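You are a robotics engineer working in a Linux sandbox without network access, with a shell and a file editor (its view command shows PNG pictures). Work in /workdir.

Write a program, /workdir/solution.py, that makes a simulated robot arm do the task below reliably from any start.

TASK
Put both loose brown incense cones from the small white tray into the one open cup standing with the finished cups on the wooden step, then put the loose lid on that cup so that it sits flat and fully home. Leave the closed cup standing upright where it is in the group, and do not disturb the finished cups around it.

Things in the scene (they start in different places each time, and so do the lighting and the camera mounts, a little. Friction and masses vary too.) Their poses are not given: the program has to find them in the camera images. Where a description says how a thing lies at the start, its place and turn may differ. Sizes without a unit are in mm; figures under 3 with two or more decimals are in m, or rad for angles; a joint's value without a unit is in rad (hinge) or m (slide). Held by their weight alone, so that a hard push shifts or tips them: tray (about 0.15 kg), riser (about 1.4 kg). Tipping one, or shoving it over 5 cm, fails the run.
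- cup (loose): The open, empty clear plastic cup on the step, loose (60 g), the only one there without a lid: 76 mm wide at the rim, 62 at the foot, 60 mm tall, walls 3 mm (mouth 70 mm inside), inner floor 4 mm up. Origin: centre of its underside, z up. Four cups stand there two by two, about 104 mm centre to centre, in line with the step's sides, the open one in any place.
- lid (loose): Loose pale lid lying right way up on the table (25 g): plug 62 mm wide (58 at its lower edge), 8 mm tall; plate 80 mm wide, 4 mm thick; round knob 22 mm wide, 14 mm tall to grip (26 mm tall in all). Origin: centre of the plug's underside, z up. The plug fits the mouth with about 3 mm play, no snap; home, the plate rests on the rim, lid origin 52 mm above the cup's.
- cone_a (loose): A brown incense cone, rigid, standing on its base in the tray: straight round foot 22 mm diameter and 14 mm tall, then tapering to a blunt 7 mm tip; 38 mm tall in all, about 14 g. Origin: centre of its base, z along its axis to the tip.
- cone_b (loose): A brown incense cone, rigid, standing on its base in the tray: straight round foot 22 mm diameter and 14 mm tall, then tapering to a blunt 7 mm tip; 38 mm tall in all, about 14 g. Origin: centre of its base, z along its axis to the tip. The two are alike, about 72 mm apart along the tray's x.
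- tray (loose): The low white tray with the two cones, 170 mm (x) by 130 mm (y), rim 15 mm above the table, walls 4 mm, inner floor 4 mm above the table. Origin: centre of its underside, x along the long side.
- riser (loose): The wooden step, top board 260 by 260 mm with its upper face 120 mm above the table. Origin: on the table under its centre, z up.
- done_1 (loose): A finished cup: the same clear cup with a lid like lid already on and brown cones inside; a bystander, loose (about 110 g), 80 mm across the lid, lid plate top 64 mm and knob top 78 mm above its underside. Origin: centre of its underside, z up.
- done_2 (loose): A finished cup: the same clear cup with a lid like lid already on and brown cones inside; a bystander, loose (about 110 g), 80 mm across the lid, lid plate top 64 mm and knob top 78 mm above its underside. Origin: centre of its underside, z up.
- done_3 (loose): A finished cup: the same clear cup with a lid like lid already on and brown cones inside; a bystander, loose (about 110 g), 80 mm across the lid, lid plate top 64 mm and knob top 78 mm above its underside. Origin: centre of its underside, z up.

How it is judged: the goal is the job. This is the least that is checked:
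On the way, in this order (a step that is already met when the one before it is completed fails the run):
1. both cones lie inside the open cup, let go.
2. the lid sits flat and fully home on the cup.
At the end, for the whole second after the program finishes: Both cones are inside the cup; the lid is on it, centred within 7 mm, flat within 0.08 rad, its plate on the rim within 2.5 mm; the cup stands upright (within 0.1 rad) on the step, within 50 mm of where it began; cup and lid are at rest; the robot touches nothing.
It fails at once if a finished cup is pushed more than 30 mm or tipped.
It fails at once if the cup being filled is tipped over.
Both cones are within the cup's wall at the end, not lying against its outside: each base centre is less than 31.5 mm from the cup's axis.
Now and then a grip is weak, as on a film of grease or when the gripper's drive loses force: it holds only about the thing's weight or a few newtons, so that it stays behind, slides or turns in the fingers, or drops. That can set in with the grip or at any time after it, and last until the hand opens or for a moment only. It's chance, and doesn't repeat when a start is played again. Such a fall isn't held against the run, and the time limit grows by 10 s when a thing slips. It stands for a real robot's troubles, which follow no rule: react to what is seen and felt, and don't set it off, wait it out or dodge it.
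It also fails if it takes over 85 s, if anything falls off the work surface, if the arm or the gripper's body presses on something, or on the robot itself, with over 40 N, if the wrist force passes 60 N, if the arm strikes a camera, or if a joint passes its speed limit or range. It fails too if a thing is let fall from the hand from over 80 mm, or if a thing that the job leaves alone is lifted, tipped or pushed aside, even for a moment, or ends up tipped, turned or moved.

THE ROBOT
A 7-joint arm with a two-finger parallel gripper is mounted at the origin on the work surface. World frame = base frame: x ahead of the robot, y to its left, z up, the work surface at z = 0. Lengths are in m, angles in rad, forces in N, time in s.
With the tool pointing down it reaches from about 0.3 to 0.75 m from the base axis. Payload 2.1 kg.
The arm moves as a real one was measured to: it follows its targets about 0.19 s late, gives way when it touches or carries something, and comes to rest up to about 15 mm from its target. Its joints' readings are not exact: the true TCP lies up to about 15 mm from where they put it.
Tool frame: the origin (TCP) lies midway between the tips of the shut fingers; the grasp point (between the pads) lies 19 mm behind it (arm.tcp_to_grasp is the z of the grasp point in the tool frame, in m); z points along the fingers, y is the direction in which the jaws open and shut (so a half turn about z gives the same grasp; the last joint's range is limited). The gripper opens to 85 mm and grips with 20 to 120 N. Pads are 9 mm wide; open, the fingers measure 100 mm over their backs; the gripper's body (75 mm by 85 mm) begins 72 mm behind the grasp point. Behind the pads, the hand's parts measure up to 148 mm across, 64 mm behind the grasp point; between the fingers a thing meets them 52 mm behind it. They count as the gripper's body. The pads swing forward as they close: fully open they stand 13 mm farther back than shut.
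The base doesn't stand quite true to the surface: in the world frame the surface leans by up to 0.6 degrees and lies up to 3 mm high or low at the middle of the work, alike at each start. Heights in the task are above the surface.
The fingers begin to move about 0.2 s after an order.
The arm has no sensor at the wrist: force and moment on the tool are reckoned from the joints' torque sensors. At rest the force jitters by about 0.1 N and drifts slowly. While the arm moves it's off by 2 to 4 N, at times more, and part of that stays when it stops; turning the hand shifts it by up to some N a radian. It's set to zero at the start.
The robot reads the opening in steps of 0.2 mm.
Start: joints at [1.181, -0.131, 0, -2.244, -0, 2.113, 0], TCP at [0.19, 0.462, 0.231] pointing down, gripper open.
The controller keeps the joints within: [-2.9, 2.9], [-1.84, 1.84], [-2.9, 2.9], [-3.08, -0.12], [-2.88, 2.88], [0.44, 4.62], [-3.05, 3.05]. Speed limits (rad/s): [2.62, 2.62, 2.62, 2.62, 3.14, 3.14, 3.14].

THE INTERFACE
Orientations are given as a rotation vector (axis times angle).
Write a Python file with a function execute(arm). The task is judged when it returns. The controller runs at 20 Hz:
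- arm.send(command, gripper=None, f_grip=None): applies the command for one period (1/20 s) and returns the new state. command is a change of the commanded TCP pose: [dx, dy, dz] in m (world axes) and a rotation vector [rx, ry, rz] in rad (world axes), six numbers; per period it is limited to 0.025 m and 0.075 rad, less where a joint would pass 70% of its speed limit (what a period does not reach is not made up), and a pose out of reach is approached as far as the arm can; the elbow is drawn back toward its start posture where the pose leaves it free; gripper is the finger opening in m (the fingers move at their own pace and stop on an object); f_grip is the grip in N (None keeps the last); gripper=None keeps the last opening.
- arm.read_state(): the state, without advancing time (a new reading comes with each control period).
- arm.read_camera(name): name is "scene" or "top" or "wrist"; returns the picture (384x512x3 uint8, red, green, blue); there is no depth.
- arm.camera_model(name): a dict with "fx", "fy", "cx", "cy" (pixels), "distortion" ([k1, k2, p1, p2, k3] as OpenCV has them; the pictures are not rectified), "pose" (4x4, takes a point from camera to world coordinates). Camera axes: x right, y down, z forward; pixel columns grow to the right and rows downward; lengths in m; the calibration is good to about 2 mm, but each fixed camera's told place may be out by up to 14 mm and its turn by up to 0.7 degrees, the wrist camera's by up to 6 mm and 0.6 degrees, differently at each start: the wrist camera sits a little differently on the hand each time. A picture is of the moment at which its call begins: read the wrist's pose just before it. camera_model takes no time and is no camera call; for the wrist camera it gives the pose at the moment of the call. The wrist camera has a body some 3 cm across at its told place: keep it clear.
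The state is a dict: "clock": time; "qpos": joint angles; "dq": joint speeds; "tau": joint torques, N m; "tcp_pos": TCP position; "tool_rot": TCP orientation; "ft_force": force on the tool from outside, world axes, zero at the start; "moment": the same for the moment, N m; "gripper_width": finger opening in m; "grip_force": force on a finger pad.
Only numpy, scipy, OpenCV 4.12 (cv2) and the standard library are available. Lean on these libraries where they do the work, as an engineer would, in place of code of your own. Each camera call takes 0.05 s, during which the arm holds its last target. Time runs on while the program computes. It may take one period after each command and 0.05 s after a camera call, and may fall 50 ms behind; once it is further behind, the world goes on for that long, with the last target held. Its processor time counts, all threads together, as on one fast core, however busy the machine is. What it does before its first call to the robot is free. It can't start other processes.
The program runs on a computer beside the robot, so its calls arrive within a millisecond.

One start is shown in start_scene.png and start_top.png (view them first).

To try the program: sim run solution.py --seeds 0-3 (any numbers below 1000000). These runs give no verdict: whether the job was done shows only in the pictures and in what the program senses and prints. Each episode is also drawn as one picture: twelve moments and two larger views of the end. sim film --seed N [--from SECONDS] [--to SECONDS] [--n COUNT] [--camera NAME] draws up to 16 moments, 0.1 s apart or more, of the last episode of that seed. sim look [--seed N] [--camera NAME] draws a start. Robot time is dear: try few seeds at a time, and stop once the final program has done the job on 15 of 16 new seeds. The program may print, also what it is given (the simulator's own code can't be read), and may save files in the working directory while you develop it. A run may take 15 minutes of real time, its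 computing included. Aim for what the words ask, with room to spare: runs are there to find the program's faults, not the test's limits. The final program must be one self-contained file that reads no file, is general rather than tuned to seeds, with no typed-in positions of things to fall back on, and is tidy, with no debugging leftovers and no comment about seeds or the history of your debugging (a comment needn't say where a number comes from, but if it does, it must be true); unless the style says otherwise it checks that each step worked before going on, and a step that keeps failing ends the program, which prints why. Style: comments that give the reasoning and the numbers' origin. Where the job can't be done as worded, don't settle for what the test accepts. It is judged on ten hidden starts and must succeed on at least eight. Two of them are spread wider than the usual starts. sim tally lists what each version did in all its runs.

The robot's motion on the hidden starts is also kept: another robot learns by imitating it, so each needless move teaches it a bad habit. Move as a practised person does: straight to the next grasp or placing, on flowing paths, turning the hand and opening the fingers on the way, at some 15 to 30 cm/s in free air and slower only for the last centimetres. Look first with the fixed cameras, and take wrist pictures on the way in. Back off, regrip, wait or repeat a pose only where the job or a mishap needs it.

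View /workdir/start_scene.png

View /workdir/start_top.png

```bash
cd /workdir; ls -la; sim --help; sim run --help; sim film --help; sim look --help; python3 -V; nproc
```

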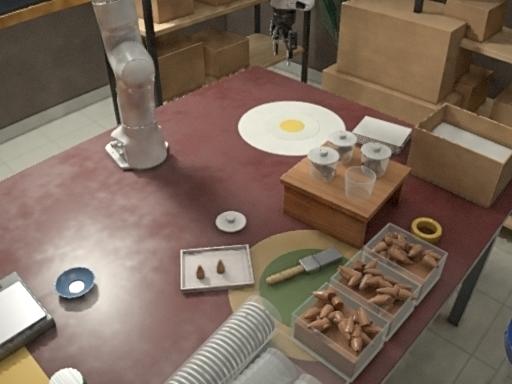

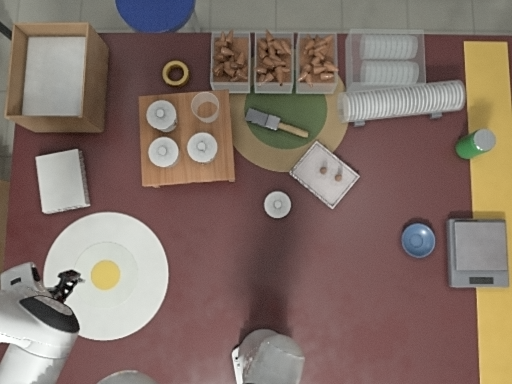

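```text
total 564
drwxr-xr-x  3 agent agent   4096 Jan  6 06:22 .
drwxr-xr-x 23 root  root    4096 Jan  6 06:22 ..
drwxr-xr-x  2 agent agent   4096 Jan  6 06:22 pics
-rw-r--r--  1 agent agent 287556 Jan  1  1970 start_scene.png
-rw-r--r--  1 agent agent 270828 Jan  1  1970 start_top.png
usage: sim [-h] {run,look,film,tally} ...

positional arguments:
  {run,look,film,tally}

options:
  -h, --help            show this help message and exit
usage: sim run [-h] [--seeds SEEDS] [--film] program

positional arguments:
  program

options:
  -h, --help     show this help message and exit
  --seeds SEEDS
  --film
usage: sim film [-h] [--seed SEED] [--from START] [--to STOP] [--n N]
                [--camera CAMERA]

options:
  -h, --help       show this help message and exit
  --seed SEED
  --from START
  --to STOP
  --n N
  --camera CAMERA
usage: sim look [-h] [--seed SEED] [--camera CAMERA]

options:
  -h, --help       show this help message and exit
  --seed SEED
  --camera CAMERA
Python 3.13.15
4
```

```bash
cd /workdir; mkdir -p d; cat > cap.py <<'E'
import numpy as np, cv2, pickle, os, glob
def execute(arm):
    n=len(glob.glob('/workdir/d/s*.pkl'))
    D={'state':arm.read_state()}
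    for c in ('scene','top','wrist'):
        D[c]=(arm.camera_model(c),arm.read_camera(c))
    if n<2:
        print({k:v for k,v in D['state'].items()}); 
        for c in ('scene','top','wrist'): print(c,D[c][0])
        print(arm.tcp_to_grasp, dir(arm))
    pickle.dump(D,open('/workdir/d/s%02d.pkl'%n,'wb'))
E
time sim run cap.py --seeds 0-1; ls d pics; sim tally
```

```text
seed 0: ran (1.45 s)
  peaks (forces smoothed over 0.04 s; joint_speed as a share of its limit): {'wrist_N': 0.03, 'joint_speed': 0.0}
  printed:
    {'clock': 0.0, 'qpos': array([ 1.18099098e+00, -1.31097638e-01,  1.71250022e-05, -2.24385478e+00,
           -2.21563508e-07,  2.11245235e+00,  1.69410300e-05]), 'dq': array([-8.73466369e-04, -1.96834847e-04, -7.46521095e-04,  6.38380090e-05,
            3.66208020e-04,  1.20209781e-03,  2.28205975e-04]), 'tau': array([-2.63930549e-01, -2.64721171e+01, -4.14045603e-01,  2.31250393e+01,
            6.83810276e-01,  2.37771290e+00,  1.51505305e-02]), 'tcp_pos': array([0.18996622, 0.46242072, 0.2312242 ]), 'tool_rot': array([ 2.60946797e+00,  1.74905752e+00, -3.95541181e-04]), 'ft_force': array([0., 0., 0.]), 'moment': array([-0.00399036, -0.00258111, -0.00600214]), 'grip_force': 0.0, 'gripper_width': 0.08547}
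    scene {'fx': 482.55547243727233, 'fy': 482.55547243727233, 'cx': 250.8526067535488, 'cy': 187.6889365229429, 'distortion': array([-0.17854664,  0.        ,  0.        ,  0.        ,  0.        ]), 'pose': array([[ 0.73820053,  0.41869673, -0.52891684,  1.13127401],
           [ 0.6745777 , -0.46075276,  0.57675976, -0.71948153],
           [-0.00221247, -0.78255986, -0.62257141,  0.8908445 ],
           [ 0.        ,  0.        ,  0.        ,  1.        ]])}
    top {'fx': 416.0078389007866, 'fy': 416.0078389007866, 'cx': 256.41147945245024, 'cy': 191.32201367435533, 'distortion': array([-0.02476311,  0.        ,  0.        ,  0.        ,  0.        ]), 'pose': array([[-1.30240668e-02, -9.94562227e-01,  1.03326430e-01,
             3.58560627e-01],
           [-9.99914170e-01,  1.31014130e-02,  6.98906531e-05,
            -2.83142258e-03],
           [-1.42323284e-03, -1.03316651e-01, -9.94647497e-01,
             1.23101663e+00],
           [ 0.00000000e+00,  0.00000000e+00,  0.00000000e+00,
             1.00000000e+00]])}
    wrist {'fx': 430.42163194405543, 'fy': 430.42163194405543, 'cx': 261.42083523029993, 'cy': 184.41709683887106, 'distortion': array([-0.15417686,  0.        ,  0.        ,  0.        ,  0.        ]), 'pose': array([[-0.92523626,  0.36681852,  0.09686095,  0.17391955],
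           [ 0.37938988,  0.89383598,  0.23899909,  0.3914181 ],
           [ 0.00109149,  0.25787868, -0.96617669,  0.404006  ],
           [ 0.        ,  0.        ,  0.        ,  1.        ]])}
    -0.0187 ['MotionError', '__class__', '__delattr__', '__dict__', '__dir__', '__doc__', '__eq__', '__format__', '__ge__', '__getattribute__', '__getstate__', '__gt__', '__hash__', '__init__', '__init_subclass__', '__le__', '__lt__', '__module__', '__ne__', '__new__', '__reduce__', '__reduce_ex__', '__repr__', '__setattr__', '__sizeof__', '__str__', '__subclasshook__', '__weakref__', 'camera_model', 'read_camera', 'read_state', 'send', 'tcp_to_grasp']
seed 1: ran (1.45 s)
  peaks (forces smoothed over 0.04 s; joint_speed as a share of its limit): {'wrist_N': 0.03, 'joint_speed': 0.0}
  printed:
    {'clock': 0.0, 'qpos': array([ 1.18100185e+00, -1.31087676e-01,  1.96610620e-06, -2.24386560e+00,
            2.84902020e-06,  2.11248111e+00, -4.54391504e-06]), 'dq': array([-7.59089914e-04,  9.36403974e-05,  7.45741906e-04,  7.40483509e-04,
            4.64389540e-04,  6.08394717e-04,  4.52290298e-04]), 'tau': array([-2.63014289e-01, -2.64652992e+01, -4.10768017e-01,  2.31331552e+01,
            6.89883525e-01,  2.38033143e+00,  1.50437814e-02]), 'tcp_pos': array([0.18996848, 0.46242299, 0.23121678]), 'tool_rot': array([ 2.60946108e+00,  1.74908267e+00, -3.89180815e-04]), 'ft_force': array([0., 0., 0.]), 'moment': array([ 0.00592297, -0.01355148,  0.00400934]), 'grip_force': 0.0, 'gripper_width': 0.08547}
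    scene {'fx': 482.55547243727233, 'fy': 482.55547243727233, 'cx': 250.8526067535488, 'cy': 187.6889365229429, 'distortion': array([-0.17854664,  0.        ,  0.        ,  0.        ,  0.        ]), 'pose': array([[ 0.74450157,  0.40483239, -0.53087489,  1.13709995],
           [ 0.66759438, -0.44437138,  0.59737075, -0.73842588],
           [ 0.00592942, -0.79915256, -0.60109902,  0.84469739],
           [ 0.        ,  0.        ,  0.        ,  1.        ]])}
    top {'fx': 416.0078389007866, 'fy': 416.0078389007866, 'cx': 256.41147945245024, 'cy': 191.32201367435533, 'distortion': array([-0.02476311,  0.        ,  0.        ,  0.        ,  0.        ]), 'pose': array([[-0.01986385, -0.99336283,  0.11329479,  0.33129846],
           [-0.99974023,  0.02100131,  0.00885509,  0.01071826],
           [-0.01117565, -0.11308946, -0.99352196,  1.24601716],
           [ 0.        ,  0.        ,  0.        ,  1.        ]])}
    wrist {'fx': 430.42163194405543, 'fy': 430.42163194405543, 'cx': 261.42083523029993, 'cy': 184.41709683887106, 'distortion': array([-0.15417686,  0.        ,  0.        ,  0.        ,  0.        ]), 'pose': array([[-0.92523626,  0.36681852,  0.09686095,  0.17391242],
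           [ 0.37938988,  0.89383598,  0.23899909,  0.39142188],
           [ 0.00109149,  0.25787868, -0.96617669,  0.40401132],
           [ 0.        ,  0.        ,  0.        ,  1.        ]])}
    -0.0187 ['MotionError', '__class__', '__delattr__', '__dict__', '__dir__', '__doc__', '__eq__', '__format__', '__ge__', '__getattribute__', '__getstate__', '__gt__', '__hash__', '__init__', '__init_subclass__', '__le__', '__lt__', '__module__', '__ne__', '__new__', '__reduce__', '__reduce_ex__', '__repr__', '__setattr__', '__sizeof__', '__str__', '__subclasshook__', '__weakref__', 'camera_model', 'read_camera', 'read_state', 'send', 'tcp_to_grasp']
2 run
d:
s00.pkl

pics:
version 1, cap.py: 2 runs, on seeds 0-1; peak wrist force 0 N, highest fall 0 mm, largest shift of a thing to be left alone 0 mm
The program as it stands hasn't run.

real	0m10.341s
user	0m0.065s
sys	0m0.016s
```

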